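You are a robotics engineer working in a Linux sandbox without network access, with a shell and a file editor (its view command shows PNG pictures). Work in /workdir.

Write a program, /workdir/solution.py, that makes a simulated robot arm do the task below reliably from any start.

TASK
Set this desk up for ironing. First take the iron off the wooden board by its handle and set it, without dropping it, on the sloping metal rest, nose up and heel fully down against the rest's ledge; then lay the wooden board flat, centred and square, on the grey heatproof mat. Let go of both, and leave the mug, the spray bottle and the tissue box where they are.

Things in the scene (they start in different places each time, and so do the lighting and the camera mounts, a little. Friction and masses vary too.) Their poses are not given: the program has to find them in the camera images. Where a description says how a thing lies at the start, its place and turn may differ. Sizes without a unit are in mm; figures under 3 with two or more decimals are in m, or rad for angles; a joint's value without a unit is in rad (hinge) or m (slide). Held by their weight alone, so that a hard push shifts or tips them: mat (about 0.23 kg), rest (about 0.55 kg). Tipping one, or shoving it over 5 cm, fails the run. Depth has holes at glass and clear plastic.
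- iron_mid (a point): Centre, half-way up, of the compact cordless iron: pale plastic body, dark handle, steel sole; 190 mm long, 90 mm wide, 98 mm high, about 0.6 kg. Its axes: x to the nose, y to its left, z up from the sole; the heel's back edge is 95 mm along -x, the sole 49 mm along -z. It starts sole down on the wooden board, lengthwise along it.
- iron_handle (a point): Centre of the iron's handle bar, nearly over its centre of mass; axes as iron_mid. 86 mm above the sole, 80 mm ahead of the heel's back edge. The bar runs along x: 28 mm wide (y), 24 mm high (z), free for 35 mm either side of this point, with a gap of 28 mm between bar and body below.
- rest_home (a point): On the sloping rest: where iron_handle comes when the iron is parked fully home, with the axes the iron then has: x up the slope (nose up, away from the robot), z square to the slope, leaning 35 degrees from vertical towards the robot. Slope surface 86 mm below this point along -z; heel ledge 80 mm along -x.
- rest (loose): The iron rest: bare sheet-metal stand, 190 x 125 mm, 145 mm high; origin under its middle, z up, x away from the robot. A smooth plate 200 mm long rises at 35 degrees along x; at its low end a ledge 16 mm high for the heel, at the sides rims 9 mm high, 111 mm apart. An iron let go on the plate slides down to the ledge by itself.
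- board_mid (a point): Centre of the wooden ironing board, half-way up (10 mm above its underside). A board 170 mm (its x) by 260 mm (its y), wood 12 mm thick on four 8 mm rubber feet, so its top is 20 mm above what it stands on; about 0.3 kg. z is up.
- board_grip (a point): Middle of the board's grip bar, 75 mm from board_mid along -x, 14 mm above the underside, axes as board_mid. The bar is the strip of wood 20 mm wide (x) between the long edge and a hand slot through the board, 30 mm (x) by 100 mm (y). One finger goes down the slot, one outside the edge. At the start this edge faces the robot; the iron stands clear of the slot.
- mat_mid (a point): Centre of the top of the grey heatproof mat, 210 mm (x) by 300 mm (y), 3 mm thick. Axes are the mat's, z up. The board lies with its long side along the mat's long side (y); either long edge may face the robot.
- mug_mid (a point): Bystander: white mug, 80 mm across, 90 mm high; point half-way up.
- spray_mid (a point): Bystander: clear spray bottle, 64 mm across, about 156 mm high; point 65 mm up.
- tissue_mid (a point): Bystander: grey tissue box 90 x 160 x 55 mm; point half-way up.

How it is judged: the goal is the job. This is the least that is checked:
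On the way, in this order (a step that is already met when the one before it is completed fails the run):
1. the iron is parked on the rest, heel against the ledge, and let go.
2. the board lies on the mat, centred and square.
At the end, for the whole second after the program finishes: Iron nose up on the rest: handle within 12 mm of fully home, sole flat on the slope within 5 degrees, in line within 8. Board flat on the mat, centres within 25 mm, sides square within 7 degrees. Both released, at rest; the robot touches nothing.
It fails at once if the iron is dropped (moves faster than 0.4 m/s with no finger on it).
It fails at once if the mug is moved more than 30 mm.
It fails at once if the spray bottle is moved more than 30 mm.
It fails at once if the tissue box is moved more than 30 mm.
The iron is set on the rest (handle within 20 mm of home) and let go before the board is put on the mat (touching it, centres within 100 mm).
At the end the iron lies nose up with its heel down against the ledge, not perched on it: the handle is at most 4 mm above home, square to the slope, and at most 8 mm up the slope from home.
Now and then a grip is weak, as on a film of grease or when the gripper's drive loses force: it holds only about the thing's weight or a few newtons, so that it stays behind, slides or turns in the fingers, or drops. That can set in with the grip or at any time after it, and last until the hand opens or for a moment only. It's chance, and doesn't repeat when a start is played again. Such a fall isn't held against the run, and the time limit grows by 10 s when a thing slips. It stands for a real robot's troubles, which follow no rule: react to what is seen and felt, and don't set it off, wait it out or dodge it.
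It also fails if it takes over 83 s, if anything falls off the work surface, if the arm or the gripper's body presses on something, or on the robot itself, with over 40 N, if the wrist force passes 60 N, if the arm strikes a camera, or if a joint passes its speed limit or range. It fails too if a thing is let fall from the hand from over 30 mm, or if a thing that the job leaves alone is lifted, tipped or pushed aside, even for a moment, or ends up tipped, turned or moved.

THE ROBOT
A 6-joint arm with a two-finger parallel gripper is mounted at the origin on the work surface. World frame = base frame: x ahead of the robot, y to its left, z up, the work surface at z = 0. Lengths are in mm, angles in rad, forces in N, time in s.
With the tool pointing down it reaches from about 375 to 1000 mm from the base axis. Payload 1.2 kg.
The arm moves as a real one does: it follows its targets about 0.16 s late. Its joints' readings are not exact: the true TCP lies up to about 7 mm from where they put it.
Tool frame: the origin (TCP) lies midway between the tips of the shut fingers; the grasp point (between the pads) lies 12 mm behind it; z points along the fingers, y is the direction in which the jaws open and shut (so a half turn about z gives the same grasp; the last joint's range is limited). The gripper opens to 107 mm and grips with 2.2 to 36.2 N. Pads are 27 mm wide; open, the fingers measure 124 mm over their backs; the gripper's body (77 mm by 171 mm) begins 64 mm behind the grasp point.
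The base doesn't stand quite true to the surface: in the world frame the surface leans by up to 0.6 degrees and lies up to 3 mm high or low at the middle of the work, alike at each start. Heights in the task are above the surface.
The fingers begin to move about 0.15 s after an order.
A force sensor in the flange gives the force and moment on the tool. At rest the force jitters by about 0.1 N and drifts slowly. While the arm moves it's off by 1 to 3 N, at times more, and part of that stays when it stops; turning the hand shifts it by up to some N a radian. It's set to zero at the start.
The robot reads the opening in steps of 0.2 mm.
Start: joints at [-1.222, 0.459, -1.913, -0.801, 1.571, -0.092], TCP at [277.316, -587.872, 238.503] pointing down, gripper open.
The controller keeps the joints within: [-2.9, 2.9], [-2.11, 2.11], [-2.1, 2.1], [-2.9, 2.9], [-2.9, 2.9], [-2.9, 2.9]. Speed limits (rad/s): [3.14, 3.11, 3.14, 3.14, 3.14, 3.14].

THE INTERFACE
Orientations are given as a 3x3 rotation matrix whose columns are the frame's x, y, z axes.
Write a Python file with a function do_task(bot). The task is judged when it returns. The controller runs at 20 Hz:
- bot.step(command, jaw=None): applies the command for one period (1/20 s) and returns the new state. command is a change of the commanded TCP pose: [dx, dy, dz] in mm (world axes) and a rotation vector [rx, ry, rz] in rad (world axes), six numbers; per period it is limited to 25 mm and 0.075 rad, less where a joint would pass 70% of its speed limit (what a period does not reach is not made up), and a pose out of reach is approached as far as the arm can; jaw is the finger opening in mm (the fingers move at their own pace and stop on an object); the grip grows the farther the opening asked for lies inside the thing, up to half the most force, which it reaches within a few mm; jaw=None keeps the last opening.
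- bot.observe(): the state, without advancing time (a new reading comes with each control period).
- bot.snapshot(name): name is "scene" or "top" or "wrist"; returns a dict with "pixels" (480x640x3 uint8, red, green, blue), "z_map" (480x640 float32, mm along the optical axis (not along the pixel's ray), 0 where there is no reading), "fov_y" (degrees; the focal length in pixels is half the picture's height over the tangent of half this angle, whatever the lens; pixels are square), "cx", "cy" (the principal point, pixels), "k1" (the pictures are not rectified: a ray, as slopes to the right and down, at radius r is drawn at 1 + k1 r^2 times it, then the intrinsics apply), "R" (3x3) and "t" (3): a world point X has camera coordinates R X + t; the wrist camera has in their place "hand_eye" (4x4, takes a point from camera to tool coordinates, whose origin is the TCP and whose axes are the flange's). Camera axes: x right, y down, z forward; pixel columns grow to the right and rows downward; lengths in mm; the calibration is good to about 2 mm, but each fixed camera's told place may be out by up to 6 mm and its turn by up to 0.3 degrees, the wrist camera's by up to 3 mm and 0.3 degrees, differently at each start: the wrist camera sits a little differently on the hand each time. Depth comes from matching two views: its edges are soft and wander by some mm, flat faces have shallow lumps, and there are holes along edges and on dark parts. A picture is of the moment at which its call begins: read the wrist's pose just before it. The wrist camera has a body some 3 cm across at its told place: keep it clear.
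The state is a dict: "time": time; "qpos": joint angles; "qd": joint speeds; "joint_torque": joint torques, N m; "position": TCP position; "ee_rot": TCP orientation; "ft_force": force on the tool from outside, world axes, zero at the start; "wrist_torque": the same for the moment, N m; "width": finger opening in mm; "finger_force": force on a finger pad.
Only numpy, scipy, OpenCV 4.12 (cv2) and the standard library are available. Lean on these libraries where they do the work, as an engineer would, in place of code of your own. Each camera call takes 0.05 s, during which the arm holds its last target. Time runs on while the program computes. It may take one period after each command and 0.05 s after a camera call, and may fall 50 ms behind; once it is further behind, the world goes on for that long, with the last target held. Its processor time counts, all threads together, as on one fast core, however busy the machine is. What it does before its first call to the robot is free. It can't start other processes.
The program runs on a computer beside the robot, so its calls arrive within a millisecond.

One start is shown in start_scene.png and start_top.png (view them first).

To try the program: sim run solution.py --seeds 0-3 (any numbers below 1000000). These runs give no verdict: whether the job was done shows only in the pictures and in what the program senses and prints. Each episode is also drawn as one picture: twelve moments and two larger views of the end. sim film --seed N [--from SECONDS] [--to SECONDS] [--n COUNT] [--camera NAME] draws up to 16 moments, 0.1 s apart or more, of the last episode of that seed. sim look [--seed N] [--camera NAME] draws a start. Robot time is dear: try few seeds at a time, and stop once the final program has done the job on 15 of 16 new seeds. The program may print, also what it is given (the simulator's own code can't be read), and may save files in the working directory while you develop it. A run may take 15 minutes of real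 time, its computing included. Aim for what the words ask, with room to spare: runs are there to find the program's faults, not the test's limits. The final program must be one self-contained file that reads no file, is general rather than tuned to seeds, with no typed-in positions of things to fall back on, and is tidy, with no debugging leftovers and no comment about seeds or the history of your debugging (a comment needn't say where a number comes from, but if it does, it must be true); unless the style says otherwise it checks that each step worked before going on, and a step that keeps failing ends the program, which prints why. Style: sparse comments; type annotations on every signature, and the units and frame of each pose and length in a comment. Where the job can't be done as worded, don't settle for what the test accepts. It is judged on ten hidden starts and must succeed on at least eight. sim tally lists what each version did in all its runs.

View /workdir/start_scene.png

View /workdir/start_top.png

```bash
cd /workdir; ls -la; sim --help; sim run --help; sim look --help; nproc; python3 -c "import matplotlib; print(matplotlib.__version__)"
```

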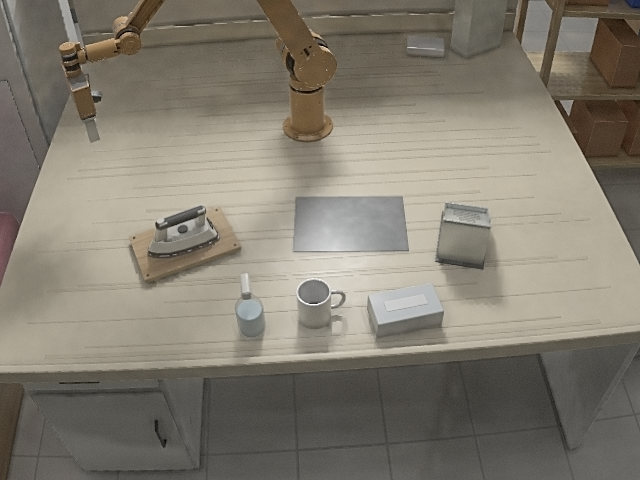

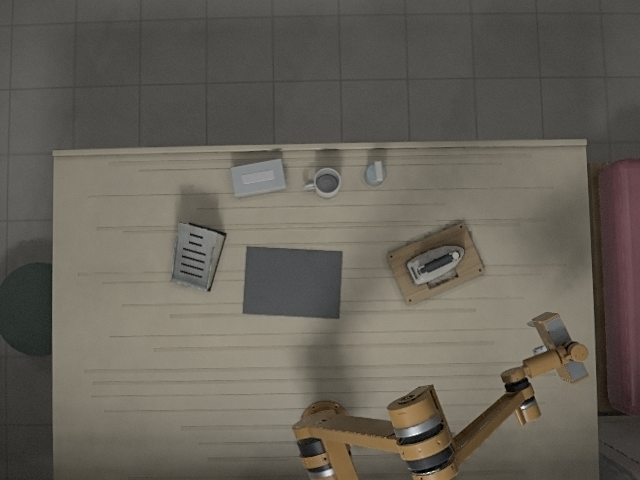

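```text
total 764
drwxr-xr-x  3 agent agent   4096 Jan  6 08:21 .
drwxr-xr-x 23 root  root    4096 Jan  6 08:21 ..
drwxr-xr-x  2 agent agent   4096 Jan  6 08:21 pics
-rw-r--r--  1 agent agent 394372 Jan  1  1970 start_scene.png
-rw-r--r--  1 agent agent 370390 Jan  1  1970 start_top.png
usage: sim [-h] {run,look,film,tally} ...

positional arguments:
  {run,look,film,tally}

options:
  -h, --help            show this help message and exit
usage: sim run [-h] [--seeds SEEDS] [--film] program

positional arguments:
  program

options:
  -h, --help     show this help message and exit
  --seeds SEEDS
  --film
usage: sim look [-h] [--seed SEED] [--camera CAMERA]

options:
  -h, --help       show this help message and exit
  --seed SEED
  --camera CAMERA
4
Traceback (most recent call last):
  File "<string>", line 1, in <module>
    import matplotlib; print(matplotlib.__version__)
    ^^^^^^^^^^^^^^^^^
ModuleNotFoundError: No module named 'matplotlib'
```

```bash
cd /workdir; for s in 1 2 3 4 5 6; do sim look --seed $s --camera top; done; ls pics
cat > cap.py <<'E'
import pickle, numpy as np, time
def do_task(bot):
    d={}
    d['state']=bot.observe()
    for n in ('top','scene','wrist'):
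        d[n]=bot.snapshot(n)
        print(n,{k:v for k,v in d[n].items() if k not in('pixels','z_map')})
    print(d['state'])
    pickle.dump(d,open('data/s_%d.pkl'%int(time.time()*10),'wb'))
E
mkdir -p data; time sim run cap.py --seeds 0-1; ls data; sim tally
```

```text
picture: /workdir/pics/look_1.png
picture: /workdir/pics/look_2.png
picture: /workdir/pics/look_3.png
picture: /workdir/pics/look_4.png
picture: /workdir/pics/look_5.png
picture: /workdir/pics/look_6.png
look_1.png
look_2.png
look_3.png
look_4.png
look_5.png
look_6.png
seed 0: ran (1.45 s)
  peaks (forces smoothed over 0.04 s; joint_speed as a share of its limit): {'wrist_N': 0.02, 'joint_speed': 0.0}
  printed:
    top {'fov_y': 42.92785942704249, 'cx': 320.0437701153726, 'cy': 237.2725552475789, 'k1': -0.06265547598997138, 'R': array([[-0.00736374, -0.99995961, -0.00515319],
           [-0.99791801,  0.00767871, -0.06403656],
           [ 0.06407355,  0.00467091, -0.99793425]]), 't': array([  -7.6455821 ,  584.70112987, 1854.21932836])}
    scene {'fov_y': 40.2969259315326, 'cx': 320.78071422335773, 'cy': 234.83004009162192, 'k1': -0.22679088154032426, 'R': array([[ 0.01801364,  0.99976735,  0.01186407],
           [ 0.72035517, -0.00474853, -0.69358913],
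           [-0.69337143,  0.02104041, -0.72027311]]), 't': array([ -16.22480385, -332.97535529, 2055.14818068])}
    wrist {'fov_y': 52.09793042621698, 'cx': 316.45706527418906, 'cy': 237.03847311670222, 'k1': -0.014450417742039468, 'hand_eye': array([[-3.25641354e-05, -9.57557582e-01, -2.88242045e-01,
             7.98530741e+01],
           [ 9.99999851e-01, -1.88133414e-04,  5.12015680e-04,
            -6.69570160e+00],
           [-5.44512456e-04, -2.88241986e-01,  9.57557445e-01,
            -1.58696950e+02],
           [ 0.00000000e+00,  0.00000000e+00,  0.00000000e+00,
             1.00000000e+00]])}
    {'time': 0.0, 'qpos': array([-1.22240998,  0.45851455, -1.91291465, -0.80003693,  1.57080341,
           -0.09242279]), 'qd': array([ 0.00056012, -0.0004735 , -0.00139682, -0.00142322, -0.00102255,
            0.00022797]), 'joint_torque': array([ 2.84019054e-02, -2.30258214e+01,  9.06661624e+00, -1.98334171e+00,
           -9.28840947e-03,  1.03484356e-02]), 'position': array([ 277.26623623, -587.75255086,  238.40067016]), 'ee_rot': array([[ 4.26671336e-01, -9.04406729e-01, -1.96789554e-04],
           [-9.04406557e-01, -4.26671377e-01,  5.62562804e-04],
           [-5.92750055e-04, -6.20516603e-05, -9.99999822e-01]]), 'ft_force': array([0., 0., 0.]), 'wrist_torque': array([-3.85822210e-05, -5.42864176e-04,  3.28384186e-04]), 'finger_force': 0.0, 'width': 106.78599999999999}
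seed 1: ran (1.45 s)
  peaks (forces smoothed over 0.04 s; joint_speed as a share of its limit): {'wrist_N': 0.02, 'joint_speed': 0.0}
  printed:
    top {'fov_y': 42.92785942704249, 'cx': 320.0437701153726, 'cy': 237.2725552475789, 'k1': -0.06265547598997138, 'R': array([[-0.02017845, -0.99974967, -0.00966575],
           [-0.99733534,  0.02080575, -0.06992378],
           [ 0.07010738,  0.00822904, -0.99750551]]), 't': array([  17.12916553,  579.7021418 , 1872.9515738 ])}
    scene {'fov_y': 40.2969259315326, 'cx': 320.78071422335773, 'cy': 234.83004009162192, 'k1': -0.22679088154032426, 'R': array([[ 0.04280147,  0.9989948 ,  0.0133199 ],
           [ 0.71086275, -0.02108308, -0.70301469],
           [-0.7020272 ,  0.03955869, -0.71105057]]), 't': array([ -37.77726559, -335.26165591, 2033.88012494])}
    wrist {'fov_y': 52.09793042621698, 'cx': 316.45706527418906, 'cy': 237.03847311670222, 'k1': -0.014450417742039468, 'hand_eye': array([[-3.25641354e-05, -9.57557582e-01, -2.88242045e-01,
             7.98527071e+01],
           [ 9.99999851e-01, -1.88133414e-04,  5.12015680e-04,
            -6.69248975e+00],
           [-5.44512456e-04, -2.88241986e-01,  9.57557445e-01,
            -1.58696040e+02],
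           [ 0.00000000e+00,  0.00000000e+00,  0.00000000e+00,
             1.00000000e+00]])}
    {'time': 0.0, 'qpos': array([-1.22239925,  0.45852439, -1.91292962, -0.80004761,  1.57080644,
           -0.0923944 ]), 'qd': array([-0.00026116,  0.00010545, -0.00122166, -0.00097836,  0.00126283,
            0.00126424]), 'joint_torque': array([ 3.40405418e-02, -2.30599182e+01,  9.07948557e+00, -1.97948020e+00,
            1.94448268e-02,  2.41615527e-02]), 'position': array([ 277.27137107, -587.74441053,  238.38969584]), 'ee_rot': array([[ 4.26655365e-01, -9.04414263e-01, -1.98766492e-04],
           [-9.04414082e-01, -4.26655406e-01,  5.76867839e-04],
           [-6.06532300e-04, -6.63565439e-05, -9.99999814e-01]]), 'ft_force': array([0., 0., 0.]), 'wrist_torque': array([0.0062921 , 0.00419449, 0.00237093]), 'finger_force': 0.0, 'width': 106.78599999999999}
2 run
s_17992238193.pkl
s_17992238201.pkl
version 1, cap.py: 2 runs, on seeds 0-1; peak wrist force 0 N, highest fall 0 mm, largest shift of a thing to be left alone 0 mm
The program as it stands hasn't run.

real	0m4.234s
user	0m0.042s
sys	0m0.000s
```

```bash
cd /workdir; python3 -c "
import cv2,numpy as np
im=[cv2.imread(f'pics/look_{s}.png') for s in range(1,7)]
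print(im[0].shape)
cv2.imwrite('m.png',np.vstack([np.hstack(im[:3]),np.hstack(im[3:])]))
import pickle,glob
d=pickle.load(open(sorted(glob.glob('data/*.pkl'))[0],'rb'))
r=[]
for n in ('top','scene','wrist'):
    z=d[n]['z_map'];v=z[z>0];lo,hi=np.percentile(v,[2,60 if n!='wrist' else 98])
    c=cv2.applyColorMap(np.clip((z-lo)/(hi-lo)*255,0,255).astype('u1'),cv2.COLORMAP_JET);c[z==0]=0
    r.append(np.vstack([d[n]['pixels'][...,::-1],c]))
cv2.imwrite('m2.png',np.hstack(r))
"
```

View /workdir/m.png

View /workdir/m2.png

```text
(480, 640, 3)
```

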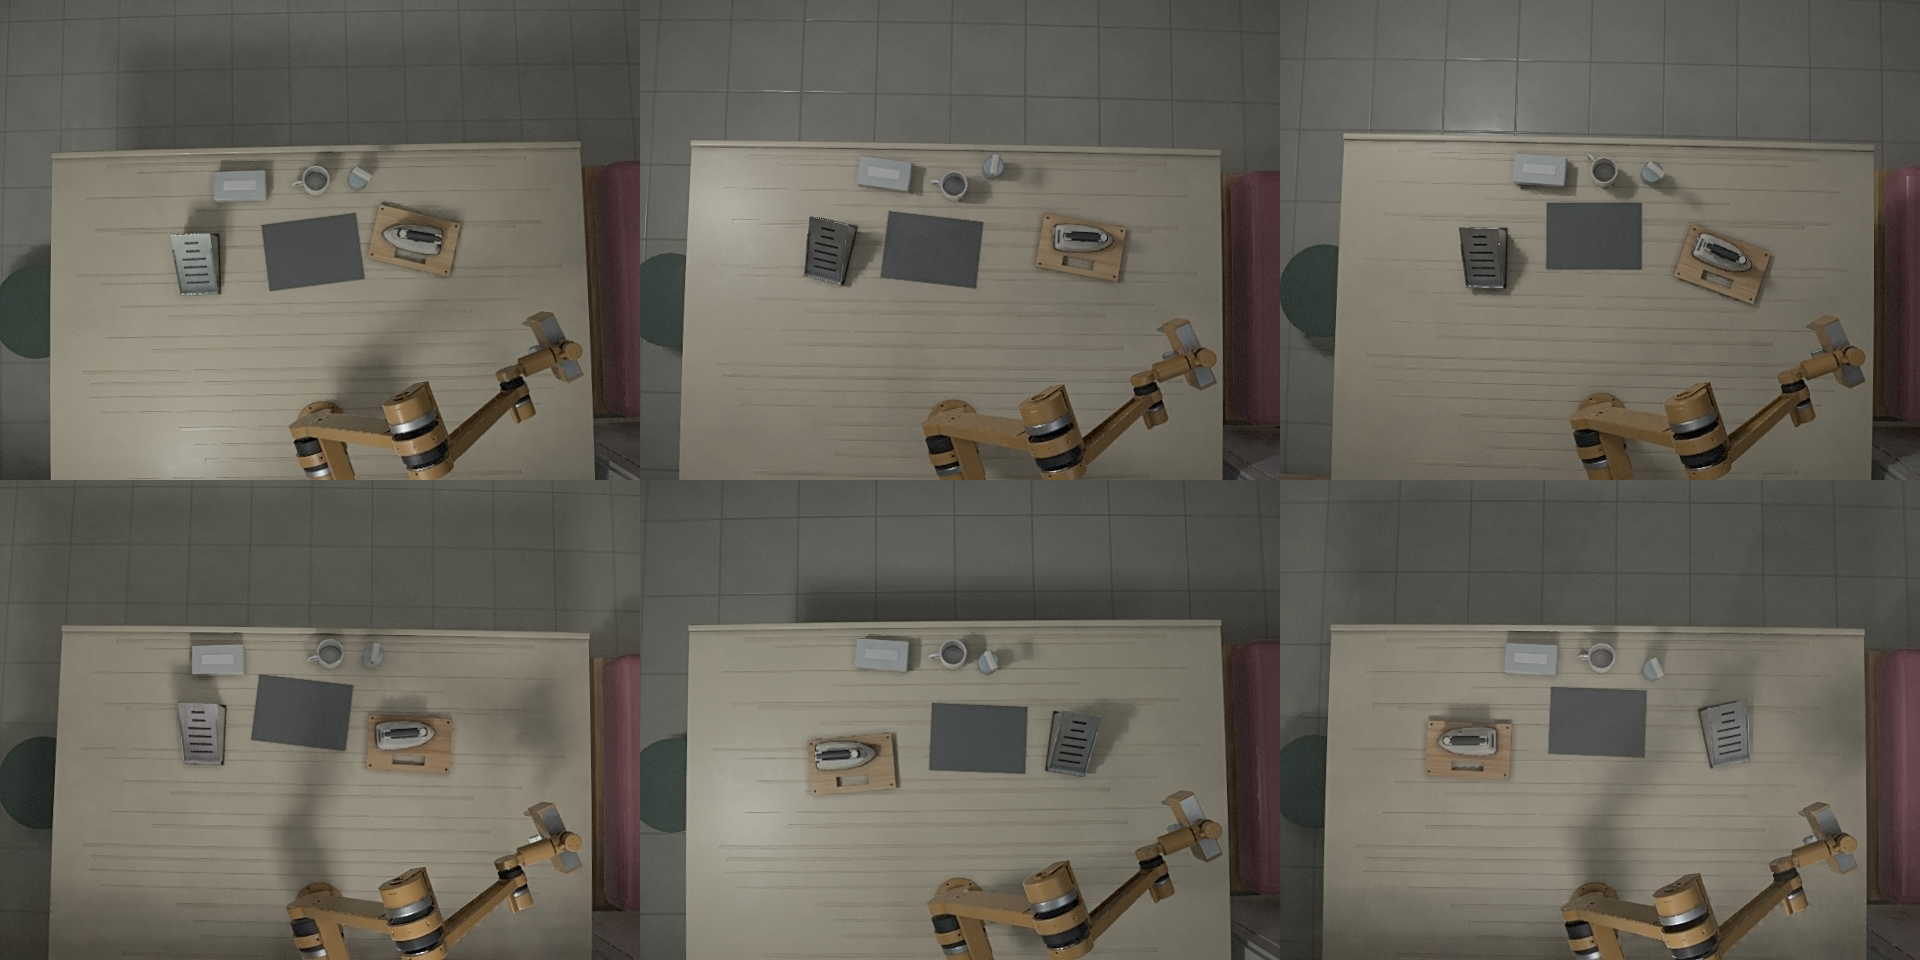

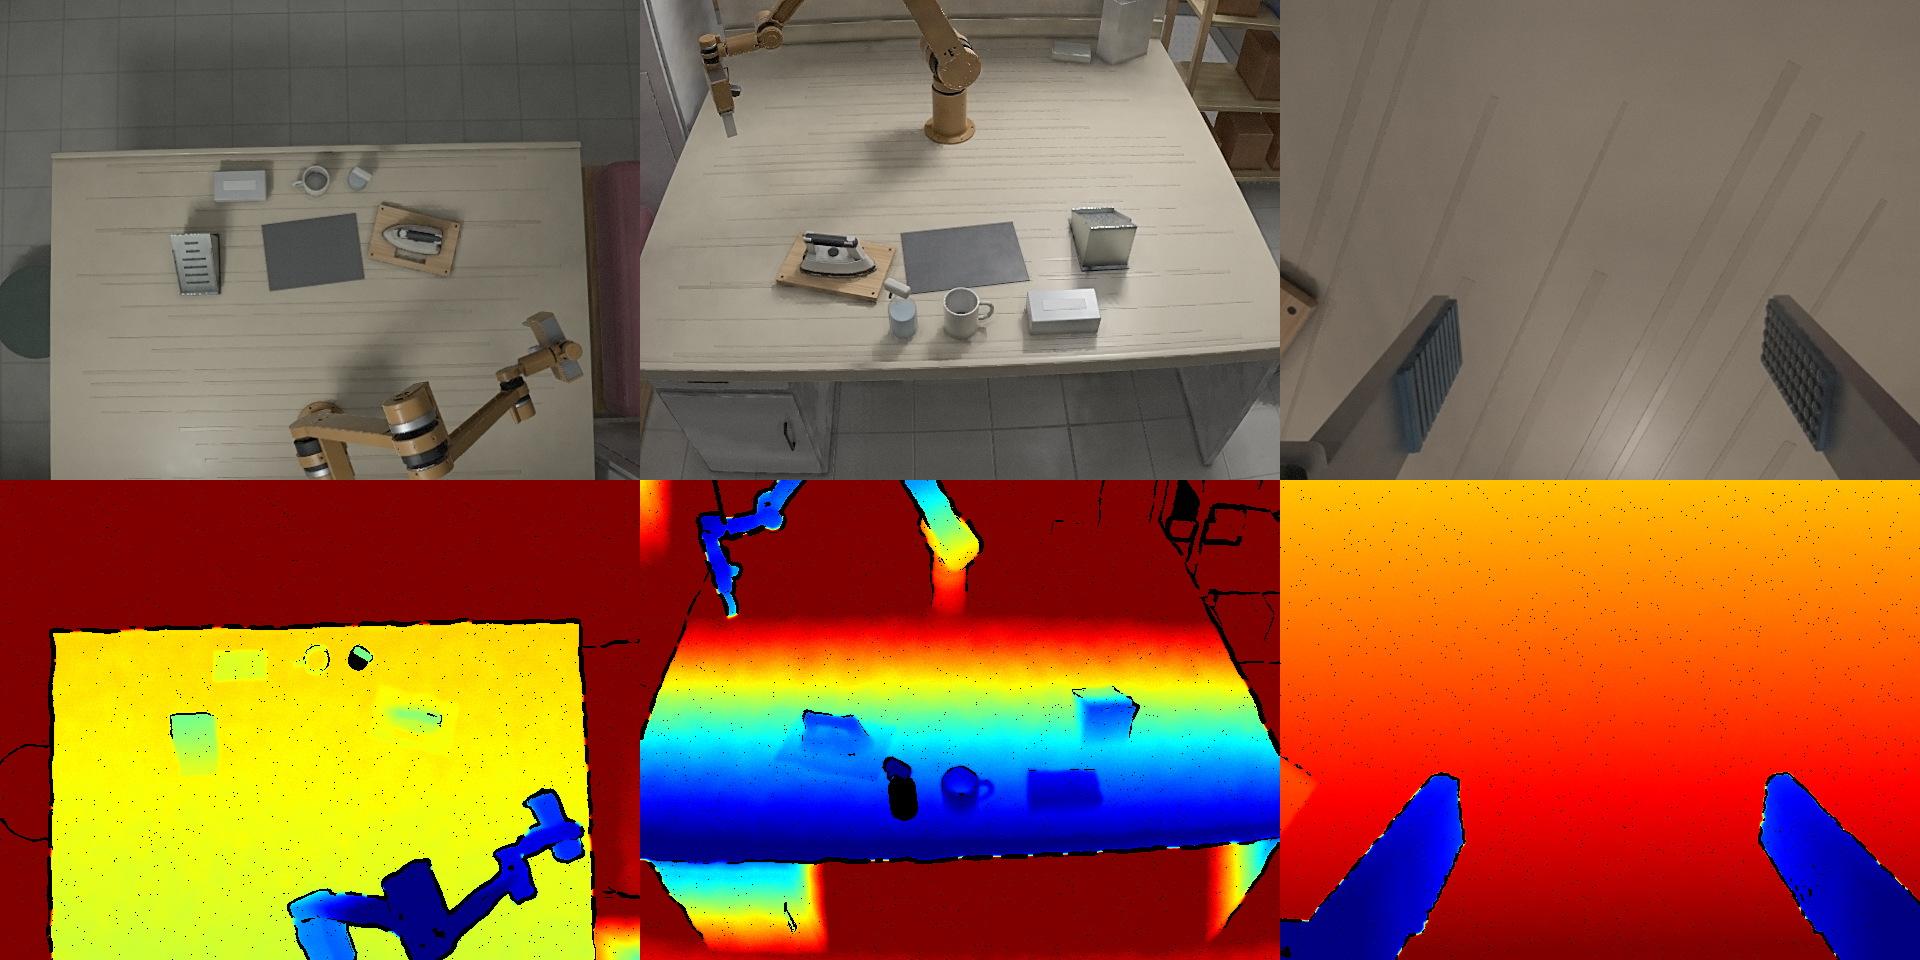

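```bash
cd /workdir; cat > geo.py <<'E'
import numpy as np, cv2
def cloud(s, st=None):
    f=240/np.tan(np.radians(s['fov_y'])/2)
    u,v=np.meshgrid((np.arange(640)-s['cx'])/f,(np.arange(480)-s['cy'])/f)
    rd2=u*u+v*v; k=np.ones_like(u)
    for _ in range(6): k=1/(1+s['k1']*rd2*k*k)
    z=s['z_map']
    P=np.dstack([u*k*z,v*k*z,z])
    if 'R' in s: return (P-s['t'])@s['R']
    H=s['hand_eye']
    return (P@H[:3,:3].T+H[:3,3])@st['ee_rot'].T+st['position']
def jet(h,lo,hi,ok):
    c=cv2.applyColorMap(np.clip((h-lo)/(hi-lo)*255,0,255).astype('u1'),cv2.COLORMAP_TURBO);c[~ok]=0;return c
E
python3 -c "
from geo import *
import pickle,glob
r=[]
for f in sorted(glob.glob('data/s_*.pkl')):
  d=pickle.load(open(f,'rb'))
  for n in('wrist','scene','top'):
    s=d[n];P=cloud(s,d['state']);ok=s['z_map']>0
    m=ok&(abs(P[...,2])<14)&(P[...,0]>100)&(P[...,0]<900)&(abs(P[...,1])<750)
    for i in range(3):
        A=np.c_[P[m][:,:2]-[550,0],np.ones(m.sum())];c=np.linalg.lstsq(A,P[m][:,2],rcond=None)[0]
        h=P[...,2]-((P[...,:2]-[550,0])@c[:2]+c[2]);sd=h[m].std();m&=abs(h)<3*sd
    print(n,c,sd)
  up=lambda a:cv2.resize(a[140:330,150:500],None,fx=2.6,fy=2.6,interpolation=cv2.INTER_NEAREST)
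  r.append(np.vstack([up(s['pixels'][...,::-1]),up(jet(h,-10,150,ok)),up(jet(h,-10,30,ok))]))
cv2.imwrite('m.png',np.hstack(r))
"
```

View /workdir/m.png

```text
wrist [8.67412357e-04 9.48302266e-03 3.30125054e+00] 0.8081929622863889
scene [ 4.05964699e-04  8.67536331e-03 -1.06643016e+00] 4.131062969035467
top [-0.00274132  0.00857368 -1.41612672] 5.4041797223770445
wrist [3.64544592e-03 1.05359805e-02 4.98677521e+00] 0.809037729526762
scene [-4.37199660e-03  5.75198768e-03  9.91642855e+00] 3.1327312290769043
top [-2.74992340e-03  5.65739770e-03  3.95366895e+00] 4.9081740422455855
```

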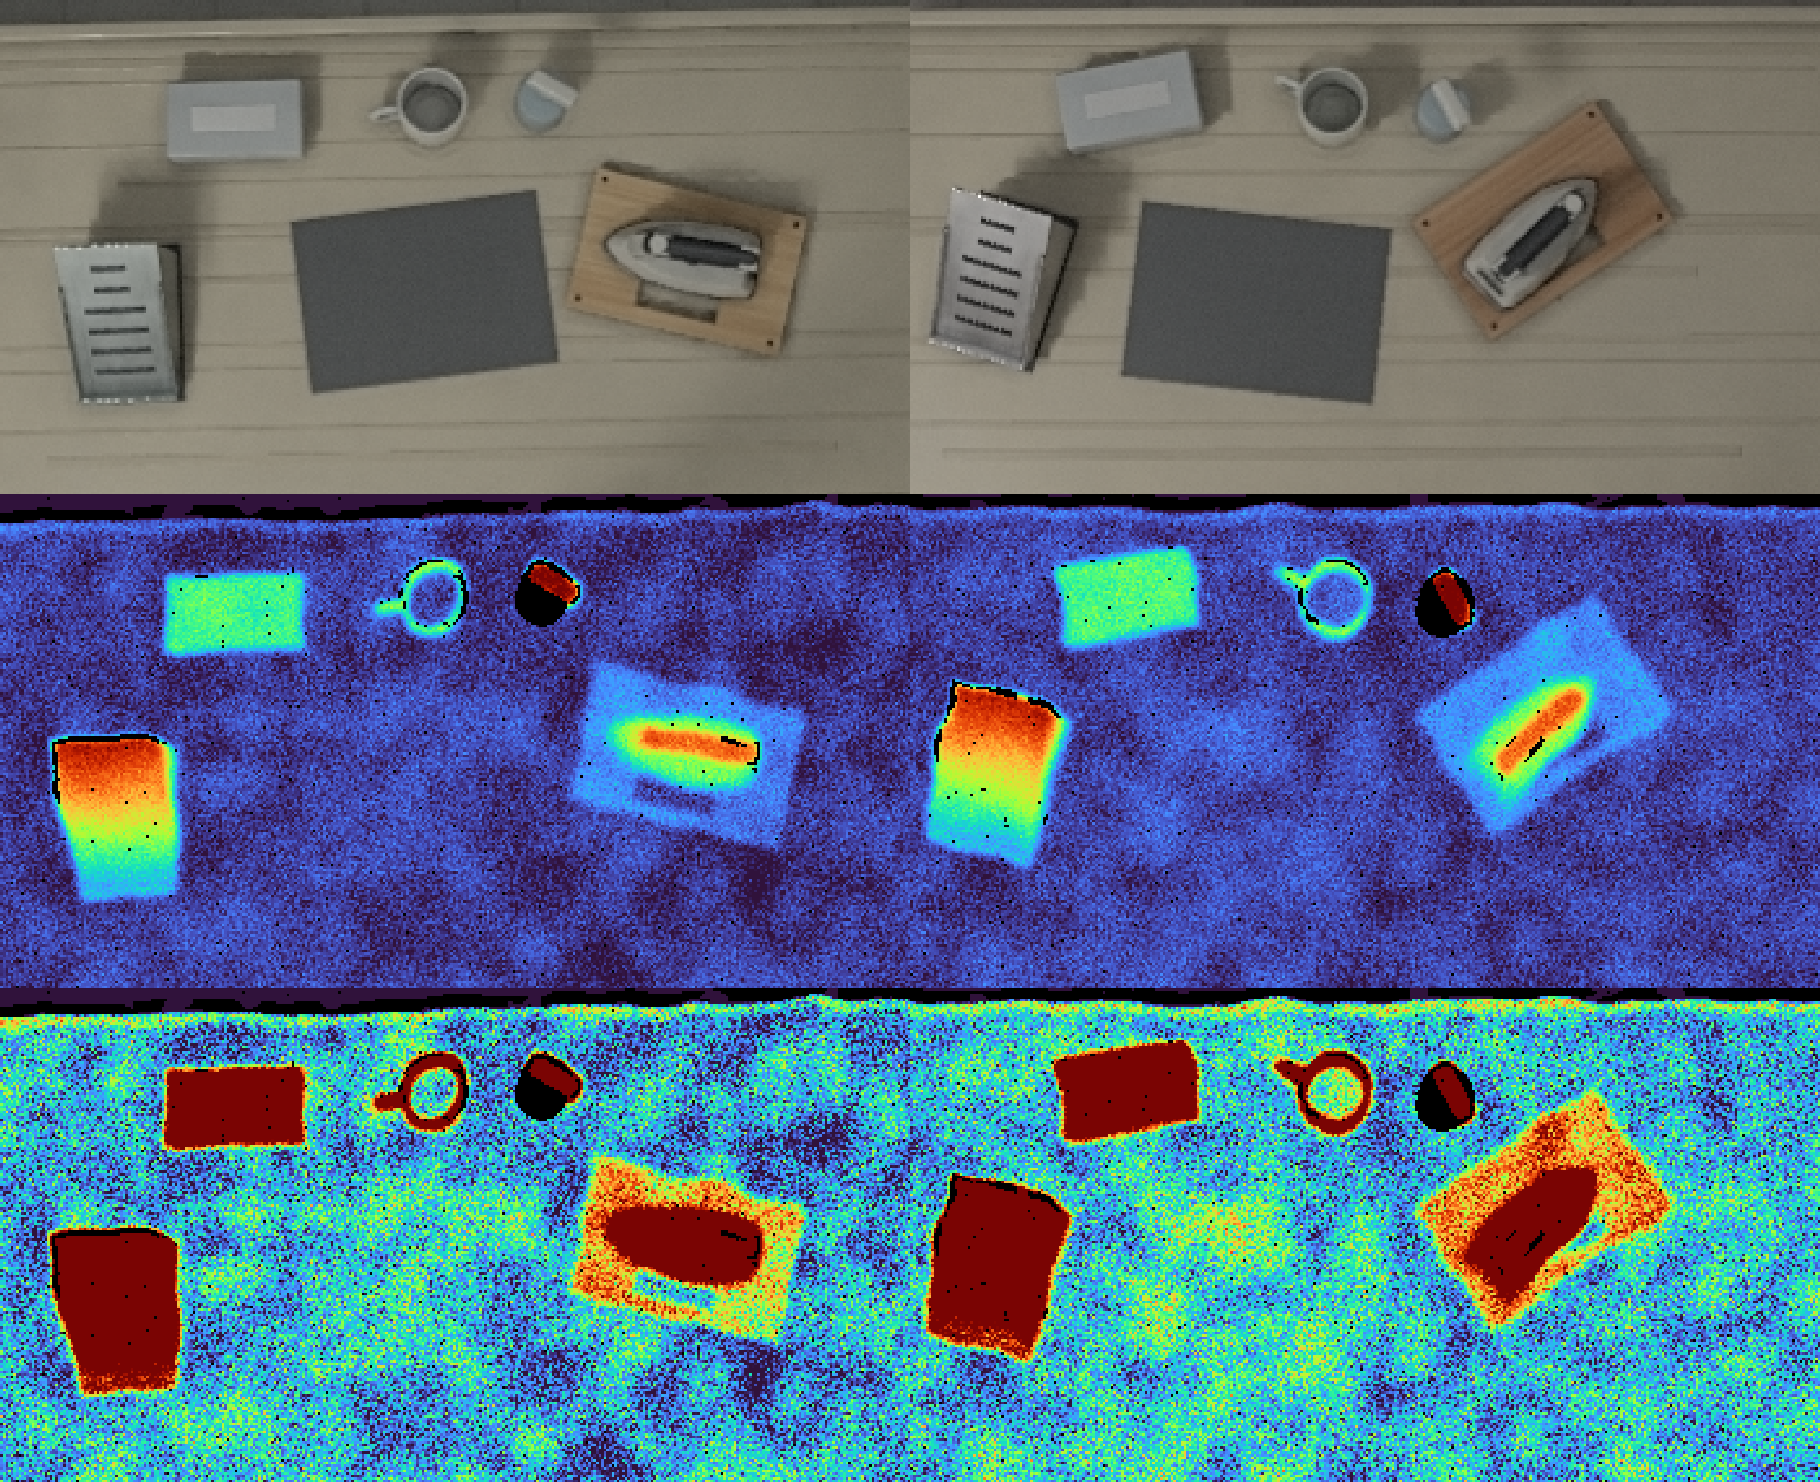

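```bash
cd /workdir; cat > cap.py <<'E'
import pickle, numpy as np, time, cv2, sys
from scipy.spatial.transform import Rotation as Rot
from scipy import ndimage as ndi
def cloud(s):
    f=240/np.tan(np.radians(s['fov_y'])/2)
    u,v=np.meshgrid((np.arange(640)-s['cx'])/f,(np.arange(480)-s['cy'])/f)
    rd2=u*u+v*v; k=np.ones_like(u)
    for _ in range(3): k=1/(1+s['k1']*rd2*k*k)
    z=s['z_map']
    return (np.dstack([u*k*z,v*k*z,z])-s['t'])@s['R']
def down(yaw,tilt=0): return (Rot.from_euler('z',yaw)*Rot.from_euler('y',-tilt)*Rot.from_euler('x',np.pi)).as_matrix()
def do_task(bot):
    log=[];shots=[]
    st=bot.observe(); cur=[st['position'].copy(),st['ee_rot'].copy()]
    def move(p,R,jaw=None):
        p0,R0=cur; rv=Rot.from_matrix(R@R0.T).as_rotvec(); d=np.array(p)-p0
        n=int(max(np.linalg.norm(d)/22,np.linalg.norm(rv)/.07)*1.6)+4
        s=(1-np.cos(np.linspace(0,np.pi,n+1)))/2
        for ds in np.diff(s): log.append(bot.step(np.r_[d,rv]*ds,jaw))
        for _ in range(8): log.append(bot.step(np.zeros(6)))
        cur[:]=[np.array(p,float),R]
        print(round(log[-1]['time'],2),(log[-1]['position']-p).round(1),log[-1]['qpos'].round(2),log[-1]['ft_force'].round(1))
    def shot(n):
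        st=bot.observe();shots.append((n,st,bot.snapshot('wrist')))
    top=bot.snapshot('top');P=cloud(top)
    m=(P[...,2]>38)&(P[...,2]<190)&(P[...,0]>350)&(top['z_map']>0)
    lab,n=ndi.label(ndi.binary_opening(m))
    for i in range(1,n+1):
        q=P[lab==i]
        if len(q)<900: continue
        hi=np.percentile(q[:,2],97)
        if hi>128: rest=q[:,:2].mean(0)
        elif hi>95: iron=q[:,:2].mean(0)
    def sr():
        az=np.arctan2(rest[1],rest[0]);u=np.array([np.cos(az),np.sin(az)])
        move([*(rest-u*110),230],down(az,.61));shot('rest_t')
        move([*(rest),240],down(az,.2));shot('rest')
    def si():
        az=np.arctan2(iron[1],iron[0])
        move([*iron,220],down(az));shot('iron0')
        move([*iron,220],down(az+1.57));shot('iron1')
        move([*iron,160],down(az+1.57),60);shot('iron2')
        move([*iron,230],down(az),107)
    a,b=(sr,si) if rest[1]<iron[1] else (si,sr)
    a();move([*(rest+iron)/2,260],down(0));shot('mat');b()
    pickle.dump(dict(top=top,shots=shots,log=log),open('data/w_%d.pkl'%int(iron[1]),'wb'))
E
sim run cap.py --seeds 2; sim run cap.py --seeds 5
python3 -c "
from geo import *
import pickle,glob
for k,f in enumerate(sorted(glob.glob('data/w_*.pkl'))):
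  d=pickle.load(open(f,'rb'));r=[]
  for n,st,s in d['shots']:
    P=cloud(s,st);r.append(np.vstack([s['pixels'][...,::-1],jet(P[...,2],-10,150,s['z_map']>0)]))
  cv2.imwrite(f'm{k}.png',np.vstack([np.hstack(r[:3]),np.hstack(r[3:])]))
"
```

View /workdir/m0.png

View /workdir/m1.png

```text
seed 2: ran (13.9 s)
  peaks (forces smoothed over 0.04 s; joint_speed as a share of its limit): {'wrist_N': 1.22, 'joint_speed': 0.62}
  printed:
    2.0 [-0.4 -0.6  0.5] [-0.65  0.55 -1.8  -0.78  1.57 -0.09] [-0.1  0.6 -0.7]
    4.4 [ 0.  -0.1  0.1] [-0.65  0.55 -1.8  -0.78  1.57 -1.66] [-1.4  1.9  0.1]
    5.25 [ 0.3 -0.3  0.6] [-0.65  0.64 -1.84 -0.91  1.57 -1.66] [-1.6  2.   0.3]
    7.65 [-0.1 -0.1  0.1] [-0.65  0.54 -1.79 -0.76  1.57 -0.09] [-0.1  0.6 -0.5]
    9.6 [-0.  -0.7  0.4] [-0.1   0.3  -2.1  -0.83  1.57 -0.1 ] [-0.2  0.8  0.2]
    11.45 [127.9  29.8  64. ] [ 0.42  0.47 -2.1  -1.5   1.67 -0.17] [-1.4  0.9  0.4]
    12.55 [127.8  29.3  62.5] [ 0.47  0.59 -1.51 -0.63  1.59 -0.14] [-1.   1.1 -0.3]
seed 2 drawn, picture: /workdir/pics/film_3_2.png
1 run
seed 5: ran (13.7 s)
  peaks (forces smoothed over 0.04 s; joint_speed as a share of its limit): {'wrist_N': 1.29, 'joint_speed': 0.61}
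  printed:
    1.85 [ 112.2 -139.    72.4] [-0.8   0.43 -2.1  -1.45  1.67 -0.17] [-2.6 -0.3 -1.8]
    2.95 [ 112.3 -138.4   71.3] [-0.75  0.57 -1.51 -0.59  1.59 -0.15] [-1.  -0.3 -0.3]
    4.85 [ 112.6 -139.1   72.1] [-0.32  0.3  -1.8  -0.42  1.54 -0.31] [-0.5 -2.7  0.2]
    6.75 [ 112.7 -139.    72.3] [ 0.26  0.34 -1.87 -0.53  1.53 -0.38] [-0.2 -4.2  0.3]
    9.15 [ 112.8 -138.4   71.9] [ 0.29  0.32 -1.98 -0.76  1.46 -1.93] [ 1.9 -3.9  0.5]
    10.0 [ 112.9 -138.5   72.6] [ 0.29  0.41 -2.05 -0.92  1.46 -1.93] [ 1.7 -3.9  0.4]
    12.4 [ 112.6 -138.4   71.9] [ 0.26  0.33 -1.85 -0.5   1.53 -0.38] [-0.5 -3.4  0. ]
seed 5 drawn, picture: /workdir/pics/film_4_5.png
1 run
```

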